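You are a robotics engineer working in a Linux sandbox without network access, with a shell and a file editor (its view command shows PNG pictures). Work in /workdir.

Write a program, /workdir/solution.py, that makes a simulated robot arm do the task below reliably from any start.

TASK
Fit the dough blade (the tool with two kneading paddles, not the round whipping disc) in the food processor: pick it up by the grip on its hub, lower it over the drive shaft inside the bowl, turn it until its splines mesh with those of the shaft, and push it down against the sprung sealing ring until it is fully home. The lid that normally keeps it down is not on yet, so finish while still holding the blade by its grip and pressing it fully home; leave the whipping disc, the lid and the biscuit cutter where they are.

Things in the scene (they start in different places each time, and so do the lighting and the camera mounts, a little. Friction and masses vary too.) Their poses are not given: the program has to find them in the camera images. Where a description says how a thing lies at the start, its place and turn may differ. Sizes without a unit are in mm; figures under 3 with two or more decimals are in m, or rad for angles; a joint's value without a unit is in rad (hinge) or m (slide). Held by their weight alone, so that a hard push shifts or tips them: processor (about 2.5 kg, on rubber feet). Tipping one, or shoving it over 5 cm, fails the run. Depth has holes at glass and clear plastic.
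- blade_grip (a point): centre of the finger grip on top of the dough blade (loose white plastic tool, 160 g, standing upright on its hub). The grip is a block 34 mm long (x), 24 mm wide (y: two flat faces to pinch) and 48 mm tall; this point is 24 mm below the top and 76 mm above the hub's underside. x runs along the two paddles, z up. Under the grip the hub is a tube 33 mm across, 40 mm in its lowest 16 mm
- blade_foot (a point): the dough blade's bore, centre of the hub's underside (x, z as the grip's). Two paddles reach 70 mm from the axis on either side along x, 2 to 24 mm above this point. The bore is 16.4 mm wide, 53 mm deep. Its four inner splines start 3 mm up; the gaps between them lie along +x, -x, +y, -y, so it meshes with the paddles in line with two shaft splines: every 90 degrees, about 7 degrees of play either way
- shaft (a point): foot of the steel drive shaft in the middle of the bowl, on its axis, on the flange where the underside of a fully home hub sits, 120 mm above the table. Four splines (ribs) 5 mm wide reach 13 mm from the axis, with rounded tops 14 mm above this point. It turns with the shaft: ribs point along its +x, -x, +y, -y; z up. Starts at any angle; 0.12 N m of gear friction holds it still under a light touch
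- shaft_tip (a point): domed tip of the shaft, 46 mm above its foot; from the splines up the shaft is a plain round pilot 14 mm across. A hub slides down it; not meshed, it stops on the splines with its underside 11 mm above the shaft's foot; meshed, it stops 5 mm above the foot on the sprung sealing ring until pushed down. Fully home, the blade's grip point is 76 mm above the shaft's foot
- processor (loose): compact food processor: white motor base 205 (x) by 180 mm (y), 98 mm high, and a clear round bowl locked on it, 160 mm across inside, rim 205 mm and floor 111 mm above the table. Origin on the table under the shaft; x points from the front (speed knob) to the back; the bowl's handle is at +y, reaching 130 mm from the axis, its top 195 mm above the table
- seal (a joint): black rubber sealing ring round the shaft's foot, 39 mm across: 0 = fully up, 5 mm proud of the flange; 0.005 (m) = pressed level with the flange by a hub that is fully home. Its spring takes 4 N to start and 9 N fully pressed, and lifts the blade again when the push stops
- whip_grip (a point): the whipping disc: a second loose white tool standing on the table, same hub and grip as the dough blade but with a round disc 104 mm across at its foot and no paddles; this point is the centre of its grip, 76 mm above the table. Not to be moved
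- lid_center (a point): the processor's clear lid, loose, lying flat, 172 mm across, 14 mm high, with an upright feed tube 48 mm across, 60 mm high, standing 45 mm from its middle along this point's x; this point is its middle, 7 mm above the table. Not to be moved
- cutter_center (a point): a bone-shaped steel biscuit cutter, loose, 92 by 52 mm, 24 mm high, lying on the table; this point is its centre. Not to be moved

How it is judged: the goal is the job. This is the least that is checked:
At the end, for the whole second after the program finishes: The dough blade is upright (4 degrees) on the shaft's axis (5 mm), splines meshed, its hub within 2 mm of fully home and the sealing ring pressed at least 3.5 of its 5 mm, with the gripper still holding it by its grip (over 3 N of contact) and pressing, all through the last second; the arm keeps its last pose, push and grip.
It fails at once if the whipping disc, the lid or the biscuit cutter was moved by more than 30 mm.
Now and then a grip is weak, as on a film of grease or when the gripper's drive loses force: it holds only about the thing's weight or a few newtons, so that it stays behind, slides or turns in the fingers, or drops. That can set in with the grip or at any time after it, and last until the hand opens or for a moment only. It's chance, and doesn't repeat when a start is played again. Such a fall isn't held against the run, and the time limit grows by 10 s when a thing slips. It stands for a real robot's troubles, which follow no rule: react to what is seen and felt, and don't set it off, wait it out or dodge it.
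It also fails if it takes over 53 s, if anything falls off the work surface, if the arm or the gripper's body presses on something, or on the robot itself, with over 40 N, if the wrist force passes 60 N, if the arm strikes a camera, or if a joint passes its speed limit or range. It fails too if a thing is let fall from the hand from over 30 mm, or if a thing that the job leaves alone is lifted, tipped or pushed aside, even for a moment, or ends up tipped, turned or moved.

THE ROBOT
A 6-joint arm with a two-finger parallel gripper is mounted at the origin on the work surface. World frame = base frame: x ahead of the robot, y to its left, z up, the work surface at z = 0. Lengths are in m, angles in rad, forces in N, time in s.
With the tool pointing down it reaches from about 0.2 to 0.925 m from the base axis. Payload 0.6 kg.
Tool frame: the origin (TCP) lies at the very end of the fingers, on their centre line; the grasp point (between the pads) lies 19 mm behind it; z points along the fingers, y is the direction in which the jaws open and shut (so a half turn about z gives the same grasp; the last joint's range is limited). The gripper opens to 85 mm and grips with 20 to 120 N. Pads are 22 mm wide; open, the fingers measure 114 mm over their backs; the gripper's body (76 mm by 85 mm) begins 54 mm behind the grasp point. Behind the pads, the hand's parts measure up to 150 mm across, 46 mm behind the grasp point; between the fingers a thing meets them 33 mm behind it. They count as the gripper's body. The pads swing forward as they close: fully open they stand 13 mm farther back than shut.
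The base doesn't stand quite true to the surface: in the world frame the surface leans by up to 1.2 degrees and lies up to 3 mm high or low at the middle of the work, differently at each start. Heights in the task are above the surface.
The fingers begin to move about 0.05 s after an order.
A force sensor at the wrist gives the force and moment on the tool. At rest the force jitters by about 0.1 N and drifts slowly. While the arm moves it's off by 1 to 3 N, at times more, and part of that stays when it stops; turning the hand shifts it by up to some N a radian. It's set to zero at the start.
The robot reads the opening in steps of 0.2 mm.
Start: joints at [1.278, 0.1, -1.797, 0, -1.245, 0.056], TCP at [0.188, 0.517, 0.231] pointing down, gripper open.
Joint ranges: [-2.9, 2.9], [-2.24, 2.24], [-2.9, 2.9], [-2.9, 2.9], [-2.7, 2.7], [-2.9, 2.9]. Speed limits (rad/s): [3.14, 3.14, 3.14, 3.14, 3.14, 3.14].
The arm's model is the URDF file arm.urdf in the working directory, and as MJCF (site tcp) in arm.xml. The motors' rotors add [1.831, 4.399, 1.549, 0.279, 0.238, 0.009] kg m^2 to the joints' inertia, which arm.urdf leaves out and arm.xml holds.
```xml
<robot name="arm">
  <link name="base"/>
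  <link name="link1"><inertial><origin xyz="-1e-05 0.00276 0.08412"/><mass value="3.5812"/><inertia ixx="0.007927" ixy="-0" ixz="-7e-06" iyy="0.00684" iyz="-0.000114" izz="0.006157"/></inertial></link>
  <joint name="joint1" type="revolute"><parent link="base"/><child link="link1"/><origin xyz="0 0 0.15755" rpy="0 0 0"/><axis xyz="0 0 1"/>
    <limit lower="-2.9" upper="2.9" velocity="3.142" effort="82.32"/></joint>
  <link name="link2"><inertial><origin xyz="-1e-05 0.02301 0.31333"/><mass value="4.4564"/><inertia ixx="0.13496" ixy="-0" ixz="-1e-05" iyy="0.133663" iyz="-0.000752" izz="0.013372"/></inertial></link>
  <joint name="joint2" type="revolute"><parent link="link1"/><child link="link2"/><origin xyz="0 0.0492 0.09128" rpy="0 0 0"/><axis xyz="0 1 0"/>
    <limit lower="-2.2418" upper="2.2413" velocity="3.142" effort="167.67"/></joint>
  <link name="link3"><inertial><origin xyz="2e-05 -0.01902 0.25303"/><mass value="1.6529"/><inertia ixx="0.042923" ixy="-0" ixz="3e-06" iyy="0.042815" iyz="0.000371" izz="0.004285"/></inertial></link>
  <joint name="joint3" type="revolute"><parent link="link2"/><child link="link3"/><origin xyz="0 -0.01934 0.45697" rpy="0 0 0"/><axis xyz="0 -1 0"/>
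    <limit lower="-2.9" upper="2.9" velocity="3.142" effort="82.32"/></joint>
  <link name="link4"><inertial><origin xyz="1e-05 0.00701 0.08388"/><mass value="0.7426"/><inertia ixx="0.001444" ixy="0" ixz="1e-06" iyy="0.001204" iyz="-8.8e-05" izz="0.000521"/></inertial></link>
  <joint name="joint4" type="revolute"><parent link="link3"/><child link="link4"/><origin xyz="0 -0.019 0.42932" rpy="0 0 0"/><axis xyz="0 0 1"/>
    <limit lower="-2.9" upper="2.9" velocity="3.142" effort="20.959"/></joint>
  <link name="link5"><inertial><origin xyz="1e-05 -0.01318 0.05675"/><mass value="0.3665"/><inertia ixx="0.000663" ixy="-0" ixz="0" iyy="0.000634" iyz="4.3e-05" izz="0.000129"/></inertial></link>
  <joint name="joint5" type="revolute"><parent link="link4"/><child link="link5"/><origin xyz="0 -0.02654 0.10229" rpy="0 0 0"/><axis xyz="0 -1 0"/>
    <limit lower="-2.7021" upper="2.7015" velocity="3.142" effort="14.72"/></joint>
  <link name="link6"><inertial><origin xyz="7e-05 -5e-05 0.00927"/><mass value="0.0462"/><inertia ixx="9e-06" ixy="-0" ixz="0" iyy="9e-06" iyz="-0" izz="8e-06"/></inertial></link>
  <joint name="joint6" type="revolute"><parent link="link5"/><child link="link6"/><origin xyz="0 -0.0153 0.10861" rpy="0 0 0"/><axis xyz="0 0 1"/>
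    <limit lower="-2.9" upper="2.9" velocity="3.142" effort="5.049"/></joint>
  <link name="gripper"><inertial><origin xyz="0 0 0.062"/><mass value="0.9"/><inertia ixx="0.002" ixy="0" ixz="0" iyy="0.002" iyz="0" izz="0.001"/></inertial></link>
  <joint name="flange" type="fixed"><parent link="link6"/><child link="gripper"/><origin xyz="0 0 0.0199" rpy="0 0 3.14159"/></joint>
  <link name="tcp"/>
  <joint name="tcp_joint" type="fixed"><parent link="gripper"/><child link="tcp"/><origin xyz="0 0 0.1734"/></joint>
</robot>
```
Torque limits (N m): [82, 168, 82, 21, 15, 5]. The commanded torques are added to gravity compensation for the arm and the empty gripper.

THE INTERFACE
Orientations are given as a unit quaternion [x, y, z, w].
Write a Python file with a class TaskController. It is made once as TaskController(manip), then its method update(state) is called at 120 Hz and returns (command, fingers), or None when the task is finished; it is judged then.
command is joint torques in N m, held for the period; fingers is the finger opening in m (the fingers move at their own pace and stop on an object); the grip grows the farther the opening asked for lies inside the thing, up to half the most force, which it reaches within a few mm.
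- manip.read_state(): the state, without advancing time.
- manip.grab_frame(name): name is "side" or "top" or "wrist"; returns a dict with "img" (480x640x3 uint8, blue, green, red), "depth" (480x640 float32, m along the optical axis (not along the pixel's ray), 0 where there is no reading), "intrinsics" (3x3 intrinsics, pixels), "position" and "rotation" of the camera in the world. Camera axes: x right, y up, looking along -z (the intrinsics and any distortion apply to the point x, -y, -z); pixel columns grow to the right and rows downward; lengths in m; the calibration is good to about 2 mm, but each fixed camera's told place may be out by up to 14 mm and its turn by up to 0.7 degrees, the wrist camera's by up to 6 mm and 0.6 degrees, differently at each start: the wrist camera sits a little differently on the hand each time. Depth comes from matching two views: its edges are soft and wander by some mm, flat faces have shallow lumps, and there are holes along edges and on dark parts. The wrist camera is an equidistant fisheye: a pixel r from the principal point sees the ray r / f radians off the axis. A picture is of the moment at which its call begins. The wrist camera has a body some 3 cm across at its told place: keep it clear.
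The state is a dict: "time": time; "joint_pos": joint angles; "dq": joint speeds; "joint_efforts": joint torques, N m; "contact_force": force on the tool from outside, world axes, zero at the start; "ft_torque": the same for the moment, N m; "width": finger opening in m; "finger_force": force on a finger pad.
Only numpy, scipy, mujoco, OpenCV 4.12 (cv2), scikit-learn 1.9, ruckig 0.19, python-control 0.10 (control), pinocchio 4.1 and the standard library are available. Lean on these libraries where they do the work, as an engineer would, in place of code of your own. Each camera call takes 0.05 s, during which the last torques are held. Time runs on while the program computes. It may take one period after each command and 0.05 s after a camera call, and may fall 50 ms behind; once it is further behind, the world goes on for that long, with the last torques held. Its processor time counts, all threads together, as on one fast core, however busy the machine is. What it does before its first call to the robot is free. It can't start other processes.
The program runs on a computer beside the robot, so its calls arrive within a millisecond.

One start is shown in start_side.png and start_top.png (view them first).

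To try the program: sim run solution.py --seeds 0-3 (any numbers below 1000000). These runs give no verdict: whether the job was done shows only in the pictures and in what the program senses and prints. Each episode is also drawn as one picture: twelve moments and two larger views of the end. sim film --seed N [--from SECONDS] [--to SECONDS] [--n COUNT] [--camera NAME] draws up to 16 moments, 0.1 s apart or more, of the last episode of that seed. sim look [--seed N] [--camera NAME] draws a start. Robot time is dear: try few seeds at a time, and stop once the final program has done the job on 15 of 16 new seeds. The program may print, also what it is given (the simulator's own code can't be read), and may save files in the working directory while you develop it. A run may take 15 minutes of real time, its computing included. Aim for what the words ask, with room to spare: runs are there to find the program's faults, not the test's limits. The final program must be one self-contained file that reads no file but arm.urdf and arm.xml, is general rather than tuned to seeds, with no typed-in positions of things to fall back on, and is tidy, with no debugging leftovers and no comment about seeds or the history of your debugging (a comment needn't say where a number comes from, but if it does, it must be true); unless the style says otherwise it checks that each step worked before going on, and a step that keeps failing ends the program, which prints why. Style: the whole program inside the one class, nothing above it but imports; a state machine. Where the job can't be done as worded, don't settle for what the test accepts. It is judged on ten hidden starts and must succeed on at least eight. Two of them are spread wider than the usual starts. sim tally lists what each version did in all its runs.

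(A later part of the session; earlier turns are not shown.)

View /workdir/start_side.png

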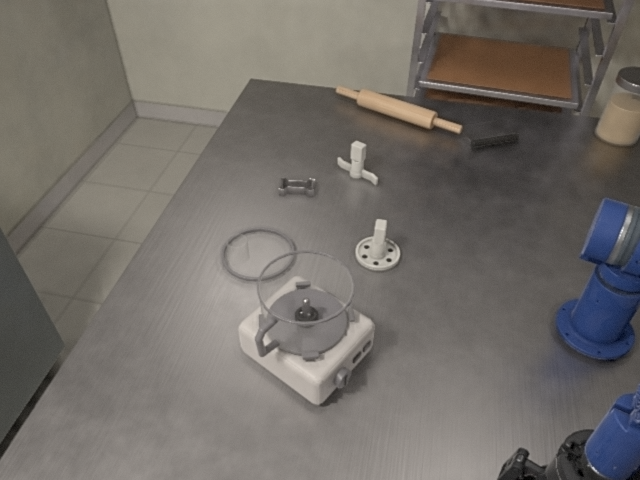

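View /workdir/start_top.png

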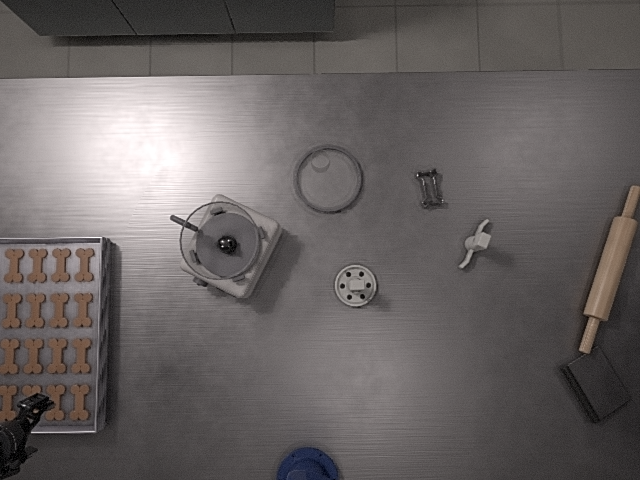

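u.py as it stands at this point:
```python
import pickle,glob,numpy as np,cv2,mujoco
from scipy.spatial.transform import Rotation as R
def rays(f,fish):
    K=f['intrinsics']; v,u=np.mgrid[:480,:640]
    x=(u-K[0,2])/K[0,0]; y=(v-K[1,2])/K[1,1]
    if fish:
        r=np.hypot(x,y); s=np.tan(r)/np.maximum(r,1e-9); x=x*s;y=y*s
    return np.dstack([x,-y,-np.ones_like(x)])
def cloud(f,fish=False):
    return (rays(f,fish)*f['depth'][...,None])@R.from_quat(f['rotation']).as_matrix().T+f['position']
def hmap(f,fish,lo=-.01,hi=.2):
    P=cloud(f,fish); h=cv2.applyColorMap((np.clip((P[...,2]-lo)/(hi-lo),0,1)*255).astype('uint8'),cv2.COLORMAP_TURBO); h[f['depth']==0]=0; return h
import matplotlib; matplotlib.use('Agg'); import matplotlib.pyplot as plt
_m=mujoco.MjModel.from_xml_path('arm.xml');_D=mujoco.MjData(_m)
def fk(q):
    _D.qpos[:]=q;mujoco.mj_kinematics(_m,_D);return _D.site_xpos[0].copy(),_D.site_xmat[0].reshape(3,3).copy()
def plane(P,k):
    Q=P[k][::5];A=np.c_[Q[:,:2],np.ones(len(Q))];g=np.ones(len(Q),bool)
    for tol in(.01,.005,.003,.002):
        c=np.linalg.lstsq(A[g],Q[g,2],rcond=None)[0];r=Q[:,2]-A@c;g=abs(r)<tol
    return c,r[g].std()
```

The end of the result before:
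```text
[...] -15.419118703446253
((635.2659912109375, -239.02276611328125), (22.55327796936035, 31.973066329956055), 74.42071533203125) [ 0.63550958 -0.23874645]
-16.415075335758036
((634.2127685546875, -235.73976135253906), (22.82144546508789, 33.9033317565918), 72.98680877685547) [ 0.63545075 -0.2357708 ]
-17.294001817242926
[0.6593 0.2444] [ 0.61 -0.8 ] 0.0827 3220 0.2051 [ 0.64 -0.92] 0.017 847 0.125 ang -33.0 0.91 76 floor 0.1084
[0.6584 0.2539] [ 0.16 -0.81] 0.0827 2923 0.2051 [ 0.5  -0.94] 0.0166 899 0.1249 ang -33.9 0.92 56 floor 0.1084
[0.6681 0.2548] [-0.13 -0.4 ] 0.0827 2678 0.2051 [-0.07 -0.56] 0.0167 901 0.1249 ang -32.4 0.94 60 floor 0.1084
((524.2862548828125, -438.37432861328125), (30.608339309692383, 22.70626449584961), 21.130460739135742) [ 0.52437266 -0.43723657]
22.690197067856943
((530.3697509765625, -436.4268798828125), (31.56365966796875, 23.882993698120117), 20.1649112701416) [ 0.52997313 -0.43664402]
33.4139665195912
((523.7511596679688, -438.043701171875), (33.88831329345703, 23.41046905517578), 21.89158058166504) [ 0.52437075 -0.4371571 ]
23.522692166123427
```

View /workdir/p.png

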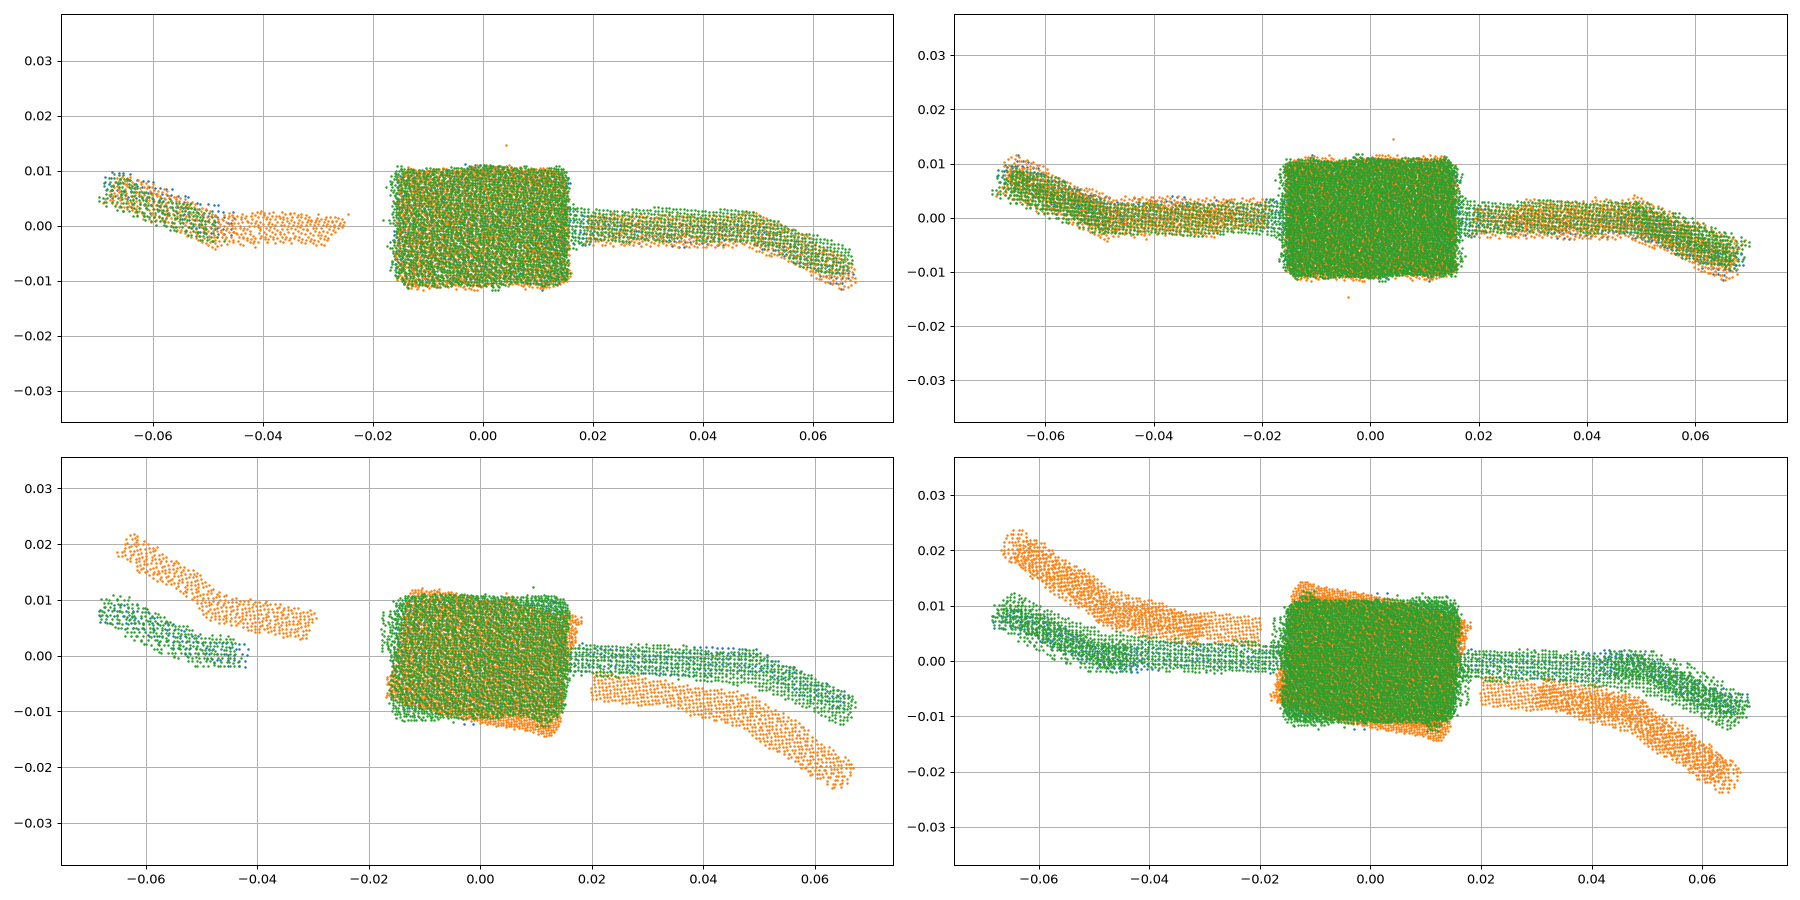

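```bash
cd /workdir; cat > off2.py <<'E'
from u import *
import u
m=u._m;m.opt.gravity[:]=0;D=u._D
for p in sorted(glob.glob('data/probe*')):
    fr,L=pickle.load(open(p,'rb'));res=[]
    for r in L:
        D.qpos[:]=r[7:13];D.qvel[:]=r[13:19];D.qacc[:]=r[39:45];mujoco.mj_inverse(m,D);res.append(r[25:31]-D.qfrc_inverse)
    res=np.array(res)
    for j in range(6):
        v=L[:,19+j];k=(abs(v)>.02)&(abs(L[:,39+j])<.01)
        if k.sum()>10:print(j,k.sum(),np.linalg.lstsq(np.c_[np.sign(v[k]),v[k],np.ones(k.sum())],res[k,j],rcond=None)[0].round(3))
    print(res[-60:].mean(0).round(2),res[-60:].std(0).round(2),L[-60:,19:25].std(0), L[-60:,7:13].std(0))
    print(L[-120::8,37:39].T)
E
python off2.py
```

```text
0 402 [0.984 0.808 0.009]
1 640 [2.19  1.315 0.043]
2 585 [ 0.966  0.131 -0.01 ]
4 439 [ 0.154  0.124 -0.001]
5 270 [0.081 0.131 0.001]
[ 0.42 -1.32 -0.57  0.31  0.1  -0.08] [0.22 0.42 0.18 0.02 0.02 0.  ] [0.00138795 0.00127722 0.00155632 0.00128056 0.00130559 0.00486099] [1.24045134e-06 1.42519214e-06 4.56261909e-06 9.51668599e-06
 1.40911126e-06 7.95439522e-04]
[[0.08493 0.08493 0.08493 0.08493 0.08493 0.08151 0.07277 0.06346 0.05358
  0.04351 0.03306 0.02242 0.01178 0.00171 0.     ]
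 [0.      0.      0.      0.      0.      0.      0.      0.      0.
  0.      0.      0.      0.      0.      0.     ]]
0 375 [ 0.98   0.928 -0.006]
1 679 [2.2   1.707 0.044]
2 601 [ 0.889  0.683 -0.02 ]
4 285 [ 0.16   0.111 -0.   ]
5 300 [0.08  0.131 0.   ]
[-0.61  1.23  0.58  0.29 -0.09  0.08] [0.2  0.38 0.16 0.02 0.02 0.  ] [0.00119569 0.00121506 0.00121295 0.00128222 0.00138719 0.00497866] [3.21683992e-06 1.40559528e-06 2.40118642e-06 1.23211798e-06
 1.44713052e-06 8.16952675e-04]
[[0.08493 0.08493 0.08493 0.08493 0.08493 0.08151 0.07277 0.06346 0.05358
  0.04351 0.03306 0.02242 0.01178 0.00171 0.     ]
 [0.      0.      0.      0.      0.      0.      0.      0.      0.
  0.      0.      0.      0.      0.      0.     ]]
```

```bash
cd /workdir; cat > solution.py <<'E'
from collections import deque

import cv2
import mujoco
import numpy as np
from ruckig import InputParameter, Ruckig, Trajectory
from scipy.optimize import least_squares
from scipy.spatial.transform import Rotation
from sklearn.linear_model import RANSACRegressor


class TaskController:
    """Fits the dough blade on the processor's shaft and holds it pressed home.

    A state machine. Each state is a generator that yields one torque command
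    per period and returns the name of the next state.

    Poses are 4x4 matrices in the table frame (z = height above the surface).
    The blade's frame is at its foot, x along the paddles, z up the hub.
    """

    # Sizes of the things, m.
    GRIP_Z, BLADE_TOP, PADDLE_TOP, GRIP_WIDTH = 0.076, 0.100, 0.024, 0.024
    SHAFT_FOOT, SHAFT_LENGTH, RIM_Z, RIM_RADIUS = 0.120, 0.046, 0.205, 0.083

    # The hand.
    OPEN, SHUT = 0.060, 0.0
    TCP_ON_BLADE = 0.056        # fingertips just above the hub's shoulder
    LOOK_Z = 0.255              # fingertip height that clears everything
    CARRY_Z = 0.235             # height of the blade's foot on the way over
    CAMERA_LEAD = 0.062         # looking, the TCP stands this far back

    # Forces, N.
    TOUCH, PRESS, BUMP = 6.0, 18.0, 14.0

    # The arm.
    DT = 1 / 120
    BANDWIDTH = np.array([28, 28, 28, 34, 34, 50.0])
    DAMPING = np.array([0.85, 0.85, 0.85, 0.8, 0.8, 0.55])
    DRY_FRICTION = np.array([0.95, 2.1, 0.9, 0.25, 0.15, 0.08])
    VISCOUS_FRICTION = np.array([0.85, 1.5, 0.6, 0.12, 0.12, 0.13])
    TORQUE_LIMIT = np.array([80, 160, 80, 20, 14, 4.8])
    JOINT_LIMIT = np.array([2.8, 2.15, 2.8, 2.8, 2.6, 2.8])
    JOINT_SPEED = [1.4, 1.2, 1.4, 1.8, 1.8, 2.3]
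    JOINT_ACCELERATION = [2.8, 2.8, 3.5, 6.0, 6.0, 8.0]
    JOINT_JERK = [18.0, 18.0, 22.0, 40.0, 40.0, 50.0]

    def __init__(self, manip):
        self.model = mujoco.MjModel.from_xml_path("arm.xml")
        self.model.opt.gravity[:] = 0       # the robot compensates it
        self.data = mujoco.MjData(self.model)
        self.manip = manip
        self.rays = {}
        self.table = np.eye(4)              # world frame -> table frame
        self.mount_error = np.eye(4)        # true wrist camera in the told one
        self.recent = deque(maxlen=12)      # the latest states
        self.torques = deque(maxlen=12)
        self.force_zero = np.zeros(3)
        self.push = 0.0                     # downward feed-forward force
        self.opening = self.OPEN
        self.state = self.q_ref = self.q_park = None
        self.shaft = None                   # shaft's foot, x along a rib
        self.blade = None                   # where the loose blade is
        self.in_hand = None                 # blade in the tool frame
        self.trouble = ""
        self.visits = {}
        # name: (what it does, how often it may be entered)
        self.states = {
            "SURVEY": (self.survey, 3),
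            "FIND_SHAFT": (self.find_shaft, 3),
            "LOOK": (self.look, 7),
            "GRASP": (self.grasp, 6),
            "LIFT": (self.lift, 6),
            "CARRY": (self.carry, 5),
            "LOWER": (self.lower, 6),
            "MESH": (self.mesh, 4),
            "PRESS": (self.press, 5),
            "LET_GO": (self.let_go, 6),
            "SEARCH": (self.search, 4),
        }
        self.running = self.enter("SURVEY")

    # ------------------------------------------------------------------
    # The state machine

    def update(self, state):
        self.state = state
        self.recent.append(state)
        if self.q_ref is None:
            self.q_ref = self.q_park = np.array(state["joint_pos"])
        while self.running is not None:
            try:
                return next(self.running), self.opening
            except StopIteration as ended:
                self.running = self.enter(ended.value)
        return None

    def enter(self, name):
        if name == "DONE":
            print("Done: the blade is meshed, held and pressed home.")
            return None
        action, limit = self.states[name]
        self.visits[name] = self.visits.get(name, 0) + 1
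        if self.visits[name] > limit:
            print(f"Giving up after {limit} tries of {name}: {self.trouble}.")
            return None
        return action()

    def setback(self, trouble, next_state):
        self.trouble = trouble
        print(f"{self.state['time']:.1f} s: {trouble}; going to {next_state}.")
        return next_state

    # ------------------------------------------------------------------
    # The states

    def survey(self):
        """Find the bowl and the blade roughly, from above."""
        yield from self.wait(0.03)
        points = yield from self.overhead_points()
        bowl, blade = self.spot_bowl(points), self.spot_blade(points)
        if bowl is None or blade is None:
            return self.setback("the bowl or the blade is not in view", "SURVEY")
        self.shaft = self.pose([*bowl, self.SHAFT_FOOT])
        self.blade = blade
        return "FIND_SHAFT"

    def find_shaft(self):
        """View the shaft three ways: this also calibrates camera and table."""
        outward = np.arctan2(self.shaft[1, 3], self.shaft[0, 3])
        views = []
        for turn, lean in ((np.pi / 2, 0.0), (0.0, 0.4), (-np.pi / 2, 0.0)):
            hand = self.look_pose(self.shaft, outward + turn, lean)
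            yield from self.travel(hand)
            frame = yield from self.picture("wrist")
            view = self.measure_shaft(frame)
            if view is None:
                return self.setback("the shaft is not seen", "FIND_SHAFT")
            views.append(view)
        if not self.calibrate(views):
            return self.setback("the views of the shaft disagree", "FIND_SHAFT")
        return "LOOK"

    def look(self):
        """Measure the blade's pose with the wrist camera."""
        hands = [self.look_pose(self.blade, self.yaw(self.blade) + turn)
                 for turn in (0, np.pi)]
        yield from self.travel(self.nearest(hands))
        points = yield from self.wrist_points()
        blade = self.measure_standing_blade(points)
        if blade is None:
            return self.setback("the blade is not standing there", "SEARCH")
        self.blade = blade
        return "GRASP"

    def grasp(self):
        """Pinch the grip's flat faces from above."""
        hand = self.nearest([self.blade @ self.hand_down([0, 0, self.TCP_ON_BLADE], turn)
                             for turn in (0, np.pi)])
        self.opening = self.OPEN
        above = self.raised(hand, 0.06)
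        yield from self.glide(self.ik(self.at_height(hand, self.LOOK_Z)), self.ik(above))
        yield from self.tare()
        if (yield from self.line(hand, 0.09, limit=self.BUMP)):
            return self.setback("the fingers bumped into something", "LET_GO")
        yield from self.close_hand()
        self.in_hand = self.hand_down([0, 0, self.TCP_ON_BLADE], 0)
        if not self.holding():
            return self.setback("the fingers have no firm hold on the grip", "LET_GO")
        if not (yield from self.measure_in_hand()):
            return self.setback("the blade is not seen in the hand", "LET_GO")
        return "LOWER" if self.on_shaft(self.held_blade()) else "LIFT"

    def lift(self):
        """Lift a little and see that the blade has come along."""
        start, gripped = self.hand_ref(), self.in_hand
        yield from self.line(self.raised(start, 0.015), 0.08)
        seen = yield from self.measure_in_hand()
        if seen and self.holding() and not self.slipped(gripped):
            return "CARRY"
        yield from self.tare()
        yield from self.line(start, 0.03, limit=self.TOUCH)
        return self.setback("the blade did not come along", "LET_GO")

    def carry(self):
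        """Bring the blade over the shaft, its paddles in line with the ribs."""
        up = self.raised(self.hand_ref(), self.CARRY_Z - self.held_blade()[2, 3])
        over = self.nearest([self.hand_for(self.CARRY_Z - self.SHAFT_FOOT, k * np.pi / 2)
                             for k in range(4)])
        yield from self.glide(self.ik(up), self.ik(over))
        if not self.width_fits() or not (yield from self.measure_in_hand()):
            return self.setback("the blade was lost on the way", "SEARCH")
        return "LOWER"

    def lower(self):
        """Slide the hub down the shaft until something bears it."""
        turn = self.yaw(np.linalg.inv(self.shaft) @ self.held_blade())
        if self.foot_height() > self.SHAFT_LENGTH:
            turn = np.round(turn / (np.pi / 2)) * np.pi / 2
            yield from self.line(self.hand_for(self.foot_height(), turn), 0.05)
            yield from self.tare()
            yield from self.line(self.hand_for(self.SHAFT_LENGTH + 0.006, turn), 0.15,
                                 limit=self.BUMP)
        yield from self.tare()
        yield from self.bear_down(self.TOUCH, 0.03)
        if not self.width_fits() or not (yield from self.measure_in_hand()):
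            return self.setback("the blade was lost in the bowl", "LET_GO")
        if self.foot_height() > 0.03:
            self.push = 0.0
            yield from self.line(self.raised(self.hand_ref(), 0.03), 0.08)
            return self.setback("the hub caught on the shaft's tip", "LOWER")
        return "MESH" if self.foot_height() > 0.0075 else "PRESS"

    def mesh(self):
        """Turn under a light push until the hub drops between the ribs."""
        rate = -0.5 * np.sign(self.q_ref[5] or 1.0)
        yield from self.bear_down(self.TOUCH, 0.02, turn_rate=rate, timeout=3.6,
                                  until=lambda: self.foot_height() < 0.007)
        if not self.width_fits() or not (yield from self.measure_in_hand()):
            return self.setback("the blade was lost in the bowl", "LET_GO")
        if self.foot_height() > 0.0075:
            return self.setback("the splines did not mesh", "LET_GO")
        return "PRESS"

    def press(self):
        """Push the hub home against the ring and check that it stays there."""
        gripped = self.in_hand
        yield from self.bear_down(self.PRESS, 0.012)
        yield from self.wait(0.3)
        seen = yield from self.measure_in_hand()
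        if not seen or not self.holding() or self.slipped(gripped):
            return self.setback("the grip gave way under the push", "LET_GO")
        if not self.on_shaft(self.held_blade()) or self.foot_height() > 0.0018:
            return self.setback("the blade is not fully home", "LET_GO")
        yield from self.wait(0.1)
        if self.force()[2] < 0.7 * self.PRESS or not self.holding():
            return self.setback("the push did not hold", "PRESS")
        return "DONE"

    def let_go(self):
        """Open the hand on the supported blade and back away, to grip afresh."""
        self.push = 0.0
        self.opening = self.OPEN
        self.blade = self.held_blade() if self.in_hand is not None else self.blade
        yield from self.wait(0.4)
        self.in_hand = None
        yield from self.line(self.raised(self.hand_ref(), 0.06), 0.2)
        return "LOOK"

    def search(self):
        self.opening = self.OPEN
        yield from self.wait(1.0)
        return self.setback("no", "SEARCH")

    # ------------------------------------------------------------------
    # What the hand feels and holds

    def sensed(self, key, count=6):
        return np.mean([state[key] for state in list(self.recent)[-count:]], axis=0)

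    def force(self, count=4):
        return self.sensed("contact_force", count) - self.force_zero

    def tare(self):
        yield from self.wait(0.15)
        self.force_zero = self.sensed("contact_force", 10)

    def close_hand(self):
        self.opening = self.SHUT
        yield from self.wait(0.15)
        yield from self.wait(1.0, until=lambda: np.ptp([s["width"] for s in self.recent]) < 3e-4)

    def width_fits(self):
        return abs(self.state["width"] - self.GRIP_WIDTH) < 0.004

    def holding(self):
        return self.width_fits() and self.sensed("finger_force") > 15

    def slipped(self, gripped):
        shift = self.in_hand[:3, 3] - gripped[:3, 3]
        return np.linalg.norm(shift) > 0.002

    def held_blade(self):
        return self.fk(self.state["joint_pos"])[0] @ self.in_hand

    def foot_height(self):
        """Height of the held blade's foot above fully home."""
        return self.held_blade()[2, 3] - self.shaft[2, 3]

    def on_shaft(self, blade):
        offset = blade[:3, 3] - self.shaft[:3, 3]
        return np.hypot(*offset[:2]) < 0.005 and offset[2] < 0.03 and self.tilt(blade) < 0.07

    def hand_for(self, height, turn):
        """Hand pose that holds the blade on the shaft's axis."""
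        return self.shaft @ self.pose([0, 0, height], [0, 0, turn]) @ np.linalg.inv(self.in_hand)

    # ------------------------------------------------------------------
    # Pictures

    def picture(self, camera):
        """Take a frame with the arm at rest under steady torques."""
        steady = np.mean(self.torques, axis=0)
        yield steady
        frame = self.manip.grab_frame(camera)
        return frame

    def camera_points(self, frame, fisheye):
        """Points in the camera frame, without the smeared ones at depth edges."""
        depth = frame["depth"]
        if fisheye not in self.rays:
            k = frame["intrinsics"]
            row, column = np.indices(depth.shape)
            x, y = (column - k[0, 2]) / k[0, 0], (row - k[1, 2]) / k[1, 1]
            angle = np.maximum(np.hypot(x, y), 1e-9)
            spread = np.tan(angle) / angle if fisheye else 1.0
            self.rays[fisheye] = np.dstack([x * spread, -y * spread, -np.ones_like(x)])
        good = depth > 0
        if fisheye:
            kernel = np.ones((3, 3), np.uint8)
            nearest = cv2.erode(np.where(good, depth, np.float32(9)), kernel)
            good &= cv2.dilate(depth, kernel) - nearest < 0.006
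        return self.rays[fisheye][good] * depth[good, None]

    def camera_pose(self, frame):
        return self.pose(frame["position"], Rotation.from_quat(frame["rotation"]).as_rotvec())

    def wrist_points(self):
        frame = yield from self.picture("wrist")
        camera = self.table @ self.camera_pose(frame) @ self.mount_error
        return self.apply(camera, self.camera_points(frame, True))

    def overhead_points(self):
        """The top camera's points within reach, z being the height above the table."""
        frame = yield from self.picture("top")
        points = self.apply(self.camera_pose(frame), self.camera_points(frame, False))
        points = points[(np.hypot(*points[:, :2].T) < 1.05) & (points[:, 2] > -0.05)]
        points[:, 2] = self.apply(self.fit_table(points, 0.005), points)[:, 2]
        return points

    def fit_table(self, points, tolerance):
        """The transform that takes the table's surface to z = 0."""
        low = self.thinned(points[np.abs(points[:, 2]) < 0.04], 3000)
        plane = RANSACRegressor(residual_threshold=tolerance, random_state=0, min_samples=5,
                                max_trials=40).fit(low[:, :2], low[:, 2]).estimator_
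        for _ in range(2):
            near = np.abs(plane.predict(low[:, :2]) - low[:, 2]) < tolerance
            plane.fit(low[near, :2], low[near, 2])
        return self.levelling(plane.coef_, [0, 0, plane.intercept_])

    def levelling(self, slope, point):
        """World -> table transform for a plane with that slope through that point."""
        level = self.pose([0, 0, 0], [-slope[1], slope[0], 0])
        level[2, 3] = -level[2, :3] @ point
        return level

    def spot_bowl(self, points):
        """Centre of the bowl: a floor-high disc inside a rim-high ring."""
        cell = 0.004
        radius = cell * np.hypot(*np.mgrid[-24:25, -24:25])
        score = 0.0
        for low, high, shape in ((0.098, 0.17, radius < 0.07),
                                 (0.17, 0.22, np.abs(radius - self.RIM_RADIUS) < 0.006)):
            band = points[(points[:, 2] > low) & (points[:, 2] < high)]
            kernel = shape.astype(np.float32) / shape.sum()
            score = score + cv2.filter2D(self.raster(band, cell).astype(np.float32), -1, kernel)
        best = np.unravel_index(np.argmax(score), score.shape)
        return (np.array(best) + 0.5) * cell - 1.1 if score[best] > 0.7 else None

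    def spot_blade(self, points):
        """Of the things as tall as a grip, the one with paddles either side."""
        best, blade = 15, None
        for group in self.clusters(points[(points[:, 2] > 0.088) & (points[:, 2] < 0.125)], 0.006):
            centre = group.mean(axis=0)
            if len(group) < 40 or np.ptp(group[:, :2], axis=0).max() > 0.065:
                continue
            around = self.within(points, centre, 0.072)
            if (around[:, 2] > 0.125).sum() > 10:
                continue
            paddles = around[(around[:, 2] > 0.014) & (around[:, 2] < 0.032)]
            yaw, strength = self.paddle_direction(paddles, centre)
            if strength > best:
                best, blade = strength, self.pose([*centre[:2], 0], [0, 0, yaw])
        return blade

    def paddle_direction(self, points, centre):
        """Direction of the paddles among the points, and how many points back it."""
        spokes = (points[:, :2] - centre[:2]) @ [1, 1j]
        spokes = spokes[(np.abs(spokes) > 0.032) & (np.abs(spokes) < 0.072)]
        vote = np.exp(2j * np.angle(spokes)).sum()
        return np.angle(vote) / 2, abs(vote)

    def measure_shaft(self, frame):
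        """The shaft's foot as a pose in the camera frame: z up, x along a rib."""
        camera = self.camera_pose(frame)
        points = self.apply(camera, self.camera_points(frame, True))
        level = self.fit_table(points, 0.002)
        points = self.within(self.apply(level, points), self.shaft[:, 3], 0.135)
        rim = self.thinned(points[np.abs(points[:, 2] - self.RIM_Z) < 0.003], 1000)
        if len(rim) < 300:
            return None
        centre = self.shaft[:2, 3]
        for scale in (0.01, 0.002):
            centre = least_squares(lambda c: np.hypot(*(rim[:, :2] - c).T) - self.RIM_RADIUS,
                                   centre, loss="cauchy", f_scale=scale).x
        spokes = (points[:, :2] - centre) @ [1, 1j]
        height = points[:, 2] - self.SHAFT_FOOT
        tip = (np.abs(spokes) < 0.007) & (np.abs(height - self.SHAFT_LENGTH) < 0.006)
        ribs = (np.abs(np.abs(spokes) - 0.011) < 0.0025) & (np.abs(height - 0.0135) < 0.0035)
        if tip.sum() < 20:
            return None
        vote = np.exp(4j * np.angle(spokes[ribs])).sum()
        foot = self.pose([*centre, self.SHAFT_FOOT], [0, 0, np.angle(vote) / 4])
        return camera, np.linalg.inv(level @ camera) @ foot, abs(vote)

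    def calibrate(self, views):
        """Find the camera's mounting error that makes all views of the shaft agree."""
        def feet(error):
            mount = self.pose(error[:3], error[3:])
            return np.array([camera @ mount @ foot for camera, foot, _ in views])

        def misfit(error):
            seen = feet(error)
            spread = seen - seen.mean(axis=0)
            return np.r_[spread[:, :3, 3].ravel() / 3e-4, spread[:, :2, 2].ravel() / 1e-3,
                         error[:3] / 0.004, error[3:] / 0.007]

        error = least_squares(misfit, np.zeros(6), x_scale=0.005).x
        seen = feet(error)
        foot, up = seen[:, :3, 3].mean(axis=0), seen[:, :3, 2].mean(axis=0)
        if np.abs(seen[:, :3, 3] - foot).max() > 0.002:
            return False
        self.mount_error = self.pose(error[:3], error[3:])
        self.table = self.levelling(-up[:2] / up[2], foot - self.SHAFT_FOOT * up)
        vote = sum(view[2] * np.exp(4j * self.yaw(pose)) for view, pose in zip(views, seen))
        self.shaft = self.pose(self.apply(self.table, foot), [0, 0, np.angle(vote) / 4])
        return True

    def measure_standing_blade(self, points):
        """Pose of the blade standing upright near where it is expected."""
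        guess = self.blade[:3, 3]
        near = self.within(points, guess, 0.045)
        near = near[np.abs(near[:, 2] - guess[2] - self.BLADE_TOP) < 0.025]
        if len(near) < 200:
            return None
        top = near[np.abs(near[:, 2] - np.percentile(near[:, 2], 70)) < 0.003]
        foot = top.mean(axis=0) - [0, 0, self.BLADE_TOP]
        around = self.within(points, foot, 0.072)
        paddles = around[np.abs(around[:, 2] - foot[2] - self.PADDLE_TOP) < 0.003]
        yaw, strength = self.paddle_direction(paddles, foot)
        if strength < 40:
            return None
        body = np.vstack([self.thinned(top, 200), self.thinned(paddles, 200)])
        blade, share = self.fit_blade(body, self.pose(foot, [0, 0, yaw]), [5])
        return blade if share > 0.7 else None

    def measure_in_hand(self):
        """Update the blade's pose between the fingers; tells whether it is there."""
        points = yield from self.wrist_points()
        hand = self.fk(self.state["joint_pos"])[0]
        points = self.within(points, hand[:, 3], 0.1)
        local = self.apply(np.linalg.inv(hand), points)
        x, y, z = local.T
        clear_of_fingers = (z > 0.004) | ((np.abs(y) < 0.009) & (z > -0.035))
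        local = local[clear_of_fingers & (np.abs(y) < 0.016) & (x > 0) & (x < 0.074)
                      & (z < 0.11) & (points[:, 2] > 0.006)
                      & (np.abs(points[:, 2] - self.SHAFT_FOOT + 0.005) > 0.012)]
        if len(local) < 300:
            return False
        local = self.thinned(local, 400)
        # Between flat pads it can only slide and swing in the pads' plane.
        starts = [self.pose([0, 0, 0], [0, swing, 0]) @ self.hand_down([0, 0, depth], 0)
                  for depth in np.arange(0.052, 0.1, 0.004) for swing in np.arange(-0.6, 0.61, 0.1)]
        start = max(starts + [self.in_hand], key=lambda pose: self.share_on(local, pose, 0.003))
        blade, share = self.fit_blade(local, start, [0, 2, 4])
        if share > 0.5:
            self.in_hand = blade
        return share > 0.5

    def blade_distance(self, points):
        """Signed distance to the blade's surface, for points in its frame."""
        def solid(*beyond):
            beyond = np.array(beyond)
            return np.linalg.norm(np.maximum(beyond, 0), axis=0) + np.minimum(beyond.max(axis=0), 0)

        x, y, z = np.abs(points[:, 0]), points[:, 1] * np.sign(points[:, 0]), points[:, 2]
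        radius = np.hypot(x, y)
        sweep = np.clip(x - 0.048, 0, None) * 0.4       # the paddles' ends bend back
        return np.min([
            solid(x - 0.017, np.abs(y) - 0.012, np.abs(z - self.GRIP_Z) - 0.024),
            solid(radius - 0.0165, np.abs(z - 0.026) - 0.026),
            solid(radius - 0.020, np.abs(z - 0.008) - 0.008),
            solid(x - 0.069, np.abs(y + sweep) - 0.0035, np.abs(z - 0.013) - 0.011)], axis=0)

    def share_on(self, points, blade, tolerance):
        distance = self.blade_distance(self.apply(np.linalg.inv(blade), points))
        return np.mean(np.abs(distance) < tolerance)

    def fit_blade(self, points, start, free):
        """Fit the listed freedoms (0-2 shifts, 3-5 turns); also gives the share of points met."""
        def placed(values):
            step = np.zeros(6)
            step[free] = values
            return start @ self.pose(step[:3], step[3:] * 20)

        def misfit(values):
            return self.blade_distance(self.apply(np.linalg.inv(placed(values)), points))

        fit = least_squares(misfit, np.zeros(len(free)), loss="cauchy", f_scale=0.001,
                            x_scale=0.003, max_nfev=20, ftol=1e-3, gtol=None)
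        return placed(fit.x), np.mean(np.abs(fit.fun) < 0.002)

    def clusters(self, points, cell):
        """Split points into groups that touch when seen from above."""
        count, labels = cv2.connectedComponents(self.raster(points, cell))
        label = labels[tuple(self.cells(points, cell).T)]
        return [points[label == i] for i in range(1, count)]

    def raster(self, points, cell):
        grid = np.zeros((int(2.2 / cell) + 1,) * 2, np.uint8)
        grid[tuple(self.cells(points, cell).T)] = 1
        return grid

    @staticmethod
    def cells(points, cell):
        return (np.clip(points[:, :2] + 1.1, 0, 2.2) / cell).astype(int)

    @staticmethod
    def within(points, centre, radius):
        return points[np.hypot(points[:, 0] - centre[0], points[:, 1] - centre[1]) < radius]

    @staticmethod
    def thinned(points, count):
        return points[np.linspace(0, len(points) - 1, min(count, len(points))).astype(int)]

    # ------------------------------------------------------------------
    # Motion

    def servo(self, q, speed=0.0, acceleration=0.0):
        """Computed torque towards a joint reference, plus the downward push."""
        self.q_ref = q
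        position, velocity = self.state["joint_pos"], self.state["dq"]
        jacobian = self.fk(position)[1]
        self.data.qvel[:] = speed
        self.data.qacc[:] = (acceleration + self.BANDWIDTH ** 2 * (q - position)
                             + 2 * self.DAMPING * self.BANDWIDTH * (speed - velocity))
        mujoco.mj_inverse(self.model, self.data)
        friction = self.DRY_FRICTION * np.tanh(speed / 0.01) + self.VISCOUS_FRICTION * speed
        torque = self.data.qfrc_inverse + friction - self.push * jacobian[2]
        self.torques.append(np.clip(torque, -self.TORQUE_LIMIT, self.TORQUE_LIMIT))
        return self.torques[-1]

    def clock(self, duration):
        """Yield the time run so far, once a period. Time lost to a picture is not counted."""
        for tick in range(int(np.ceil(duration / self.DT))):
            yield tick * self.DT

    def wait(self, duration, until=lambda: False):
        for _ in self.clock(duration):
            if until():
                return
            yield self.servo(self.q_ref)

    @staticmethod
    def profile(distance, speed, acceleration, jerk):
        """A jerk-limited move from rest to rest."""
        count = len(distance)
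        request, move = InputParameter(count), Trajectory(count)
        request.current_position, request.target_position = [0.0] * count, list(distance)
        request.max_velocity, request.max_acceleration, request.max_jerk = speed, acceleration, jerk
        request.synchronization = request.synchronization.Phase
        Ruckig(count).calculate(request, move)
        return move

    def glide(self, *waypoints):
        """Move in joint space through the waypoints, rounding the corners."""
        origin, legs, end = self.q_ref, [], 0.0
        for before, after in zip((origin,) + waypoints, waypoints):
            move = self.profile(after - before, self.JOINT_SPEED, self.JOINT_ACCELERATION,
                                self.JOINT_JERK)
            begin = end - 0.4 * min(move.duration, legs[-1][1].duration) if legs else 0.0
            legs.append((begin, move))
            end = begin + move.duration
        for t in self.clock(end):
            offset, speed, acceleration = np.sum(
                [move.at_time(np.clip(t - begin, 0, move.duration)) for begin, move in legs], axis=0)
            yield self.servo(origin + offset, speed, acceleration)
        self.q_ref = waypoints[-1]
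        yield from self.wait(0.15)

    def travel(self, hand):
        """Take the empty hand to a high pose, rising first if it is low."""
        here = self.hand_ref()
        rise = [self.ik(self.at_height(here, self.LOOK_Z))] if here[2, 3] < self.LOOK_Z - 0.01 else []
        yield from self.glide(*rise, self.ik(hand))

    def line(self, goal, speed, limit=np.inf):
        """Move the hand straight to a pose; tells whether a force above the limit stopped it."""
        start = self.hand_ref()
        twist = self.difference(goal, start)
        length = max(np.linalg.norm(twist[:3]), 0.15 * np.linalg.norm(twist[3:]), 1e-6)
        move = self.profile([length], [speed], [0.8], [6.0])
        for t in self.clock(move.duration + self.DT):
            if np.linalg.norm(self.force()) > limit:
                self.q_ref = np.array(self.state["joint_pos"])
                yield from self.wait(0.15)
                return True
            part, rate, change = np.ravel(move.at_time(min(t, move.duration))) / length
            q = self.solve(self.displaced(start, twist * part), self.q_ref, 2)
            direction = np.linalg.solve(self.fk(q)[1], twist)
            yield self.servo(q, direction * rate, direction * change)
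        yield from self.wait(0.12)
        return False

    def bear_down(self, force, speed, turn_rate=0.0, timeout=4.0, until=None):
        """Sink at up to that speed until the hand bears that force steadily, or `until` holds."""
        rate, steady = 0.0, 0
        for _ in self.clock(timeout):
            felt = self.force()[2]
            steady = steady + 1 if abs(felt - force) < 1.5 else 0
            if (until() if until else steady > 24) or self.foot_height() < -0.012:
                break
            # Admittance: the speed follows the missing force.
            wanted = np.clip(0.005 * (felt - force) * (1 if felt < 2 else 0.4), -speed, speed)
            rate += np.clip(wanted - rate, -0.3 * self.DT, 1.0 * self.DT)
            self.push += 0.03 * (np.clip(felt, 0, force) - self.push)
            twist = np.array([0, 0, rate, 0, 0, -turn_rate])
            q = self.solve(self.displaced(self.hand_ref(), twist * self.DT), self.q_ref, 2)
            yield self.servo(q, (q - self.q_ref) / self.DT)
        yield from self.wait(0.12)

    # ------------------------------------------------------------------
    # Kinematics

    def fk(self, q):
        """Hand pose and Jacobian in the table frame."""
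        self.data.qpos[:] = q
        mujoco.mj_kinematics(self.model, self.data)
        mujoco.mj_comPos(self.model, self.data)
        hand, jacobian = np.eye(4), np.zeros((2, 3, 6))
        hand[:3, :3], hand[:3, 3] = self.data.site_xmat[0].reshape(3, 3), self.data.site_xpos[0]
        mujoco.mj_jacSite(self.model, self.data, jacobian[0], jacobian[1], 0)
        return self.table @ hand, (self.table[:3, :3] @ jacobian).reshape(6, 6)

    def hand_ref(self):
        return self.fk(self.q_ref)[0]

    def solve(self, hand, q, steps):
        for _ in range(steps):
            reached, jacobian = self.fk(q)
            error = self.difference(hand, reached)
            if np.abs(error).max() < 1e-7:
                break
            step = np.linalg.solve(jacobian.T @ jacobian + 1e-6 * np.eye(6), jacobian.T @ error)
            q = q + step * min(1.0, 0.5 / np.abs(step).max())
        return q

    def ik(self, hand):
        """Elbow-up joint angles for a hand pose."""
        bearing = np.arctan2(hand[1, 3], hand[0, 3])
        q = np.array([bearing, 0.3, -1.6, 0.0, -1.24, 0.0])
        q[5] = self.yaw(self.fk(q)[0]) - self.yaw(hand)
        return (self.solve(hand, q, 30) + np.pi) % (2 * np.pi) - np.pi

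    def nearest(self, hands):
        """Of equally good hand poses, the one closest in joint space and clear of the limits."""
        def cost(hand):
            q = self.ik(hand)
            return np.abs(q - self.q_ref).sum() + 100 * np.maximum(np.abs(q) - self.JOINT_LIMIT + 0.3, 0).sum()

        return min(hands, key=cost)

    def look_pose(self, thing, yaw, lean=0.0):
        """Hand pose with the camera above a thing, leaning sideways about the camera."""
        back = 0.14
        camera = self.hand_down([*thing[:2, 3], self.LOOK_Z + back], yaw)
        return camera @ self.pose([0, 0, 0], [lean, 0, 0]) @ self.pose([-self.CAMERA_LEAD, 0, back])

    @staticmethod
    def pose(position, rotation=(0, 0, 0)):
        matrix = np.eye(4)
        matrix[:3, :3], matrix[:3, 3] = cv2.Rodrigues(np.array(rotation, float))[0], position
        return matrix

    def hand_down(self, position, yaw):
        return self.pose(position, [0, 0, yaw]) @ np.diag([1.0, -1.0, -1.0, 1.0])

    def raised(self, pose, rise):
        return self.pose([0, 0, rise]) @ pose

    def at_height(self, pose, height):
        return self.raised(pose, height - pose[2, 3])

    def displaced(self, pose, twist):
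        moved = self.pose([0, 0, 0], twist[3:]) @ pose
        moved[:3, 3] = pose[:3, 3] + twist[:3]
        return moved

    @staticmethod
    def difference(goal, start):
        turn = Rotation.from_matrix(goal[:3, :3] @ start[:3, :3].T).as_rotvec()
        return np.r_[goal[:3, 3] - start[:3, 3], turn]

    @staticmethod
    def apply(pose, points):
        return points @ pose[:3, :3].T + pose[:3, 3]

    @staticmethod
    def yaw(pose):
        return np.arctan2(pose[1, 0], pose[0, 0])

    @staticmethod
    def tilt(pose):
        return np.arccos(np.clip(pose[2, 2], -1, 1))
E
cat > devtail.py <<'E'


import pickle, os, time
_Base = TaskController
class TaskController(_Base):
    def __init__(s, m):
        s.log=[]; s.fr=[]; s.cur=''; s.ev=[]; s.state=None
        np.set_printoptions(precision=2,suppress=True,linewidth=200)
        super().__init__(m)
    def enter(s,name):
        s.cur=name; t=s.state['time'] if s.state else 0; s.ev.append((t,name))
        return super().enter(name)
    def picture(s,c):
        f=yield from super().picture(c)
        s.fr.append(dict(f,st=s.state,tag=s.cur,cam=c,table=s.table,me=s.mount_error,blade=s.blade,shaft=s.shaft,in_hand=s.in_hand)); return f
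    def calibrate(s,v):
        r=super().calibrate(v)
        F=np.array([c@s.mount_error@f for c,f,_ in v])
        print('cal',s.mount_error[:3,3]*1e3,np.degrees(Rotation.from_matrix(s.mount_error[:3,:3]).as_rotvec()),'res %.2f'%(np.abs(F[:,:3,3]-F[:,:3,3].mean(0)).max()*1e3),'ribs',np.degrees([s.yaw(f) for f in F]),'shaft',s.shaft[:2,3],'blade',s.blade[:2,3]); return r
    def fit_blade(s,*a):
        r=super().fit_blade(*a); s.share=r[1]; return r
    def measure_in_hand(s):
        s.share=-1
        r=yield from super().measure_in_hand()
        b=s.held_blade()
        print('  %.1f %s'%(s.state['time'],s.cur),r,'sh %.2f'%s.share,'ih',s.in_hand[:3,3]*1e3,'sw %.1f'%np.degrees(s.in_hand[0,2]),'rel',(b[:3,3]-s.shaft[:3,3])*1e3,'F',s.force(),'w %.1f ff %.0f'%(s.state['width']*1e3,s.state['finger_force']))
        return r
    def update(s,st):
        try: r=super().update(st)
        except Exception:
            import traceback; traceback.print_exc(); r=None
        s.log.append(np.r_[st['time'],s.q_ref,st['joint_pos'],st['contact_force'],st['ft_torque'],st['width'],st['finger_force'],s.fk(st['joint_pos'])[0][:3,3],s.hand_ref()[:3,3],s.force_zero,s.push])
        if r is None:
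            n='/workdir/data/run_%03d_%03d.pkl'%(s.shaft[0,3]*1e3,abs(s.shaft[1,3])*1e3)
            print(n[14:],' '.join('%s@%.1f'%(b,a) for a,b in s.ev))
            pickle.dump((s.fr,np.array(s.log),s.ev),open(n,'wb'))
        return r
E
cat > mk.sh <<'E'
cat solution.py devtail.py > dev.py
E
cat > off3.py <<'E'
from u import *
from solution import TaskController as T
import time
np.set_printoptions(precision=4,suppress=True)
def drive(g):
    try:
        while True: next(g)
    except StopIteration as e: return e.value
class M:
    def grab_frame(s,n): return s.f
for p in sorted(glob.glob('data/start*')):
    d=pickle.load(open(p,'rb'));m=M();c=T(m);c.torques.append(np.zeros(6));m.f=d['top'];t=time.time()
    P=drive(c.overhead_points());print(c.spot_bowl(P),c.spot_blade(P)[:2,3],time.time()-t)
for p in sorted(glob.glob('data/probe*')):
    fr,L=pickle.load(open(p,'rb'));m=M();c=T(m);c.torques.append(np.zeros(6));m.f=fr[0]
    P=drive(c.overhead_points());c.shaft=c.pose([*c.spot_bowl(P),.12]);c.blade=c.spot_blade(P);t=time.time()
    v=[c.measure_shaft(f) for f in fr[2:5]];print(time.time()-t,c.calibrate(v),c.mount_error,c.table,c.shaft,sep='\n')
    for f in fr[5:8]:
        m.f=f;t=time.time();P=drive(c.wrist_points());b=c.measure_standing_blade(P);print(b[:3,3],np.degrees(c.yaw(b)),time.time()-t)
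    o=np.arctan2(c.shaft[1,3],c.shaft[0,3])
    for a,l in((1.57,0),(0,.4),(-1.57,0)):h=c.look_pose(c.shaft,o+a,l);print(c.ik(h),h[:3,3])
E
python off3.py
```

```text
[0.614 0.226] [ 0.6431 -0.2365] 0.13941574096679688
[0.658 0.27 ] [ 0.5201 -0.42  ] 0.09684872627258301
[0.442 0.11 ] [ 0.5026 -0.3143] 0.08790159225463867
0.10949921607971191
True
[[ 1.      0.0028 -0.009  -0.0024]
 [-0.0028  1.     -0.0028  0.0029]
 [ 0.009   0.0028  1.      0.0009]
 [ 0.      0.      0.      1.    ]]
[[ 1.      0.     -0.0008  0.    ]
 [ 0.      0.9999  0.0111  0.    ]
 [ 0.0008 -0.0111  0.9999 -0.0046]
 [ 0.      0.      0.      1.    ]]
[[ 0.9627 -0.2705  0.      0.5998]
 [ 0.2705  0.9627  0.      0.2223]
 [ 0.      0.      1.      0.12  ]
 [ 0.      0.      0.      1.    ]]
[ 0.6389 -0.2372 -0.    ] -17.512875982667346 0.022573471069335938
[ 0.6382 -0.2361  0.0003] -16.185339153700735 0.023040294647216797
[ 0.6388 -0.2374  0.0003] -15.70633324387876 0.020769834518432617
[ 0.297   0.2754 -1.5335  0.0111 -1.3303 -1.6305] [0.6213 0.1641 0.255 ]
[ 0.283   0.1524 -1.6737  0.4193 -1.3628 -0.1701] [0.5227 0.2518 0.2661]
[ 0.4909  0.2722 -1.5349  0.0104 -1.33    1.7035] [0.5782 0.2804 0.255 ]
0.08523845672607422
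True
[[ 1.      0.0008 -0.0035  0.0043]
 [-0.0008  1.     -0.0034  0.0019]
 [ 0.0035  0.0034  1.      0.0006]
 [ 0.      0.      0.      1.    ]]
[[ 0.9999 -0.     -0.0171  0.    ]
 [-0.      1.     -0.0012  0.    ]
 [ 0.0171  0.0012  0.9999 -0.0109]
 [ 0.      0.      0.      1.    ]]
[[ 0.8407  0.5414  0.      0.6638]
 [-0.5414  0.8407  0.      0.2489]
 [ 0.      0.      1.      0.12  ]
 [ 0.      0.      0.      1.    ]]
[ 0.5294 -0.4415 -0.0002] 20.057424358002272 0.025090456008911133
[ 0.5288 -0.4427 -0.0002] 21.1999913209099 0.03156137466430664
[ 0.5289 -0.4411 -0.0003] 22.745825880325608 0.020853281021118164
[ 0.3118  0.4508 -1.3173  0.0042 -1.3901 -1.6177] [0.6855 0.1908 0.255 ]
[ 0.3006  0.323  -1.4792  0.4098 -1.3961 -0.1386] [0.5866 0.2782 0.2661]
[ 0.4841  0.4495 -1.3177  0.007  -1.3901  1.694 ] [0.642  0.3069 0.255 ]
```

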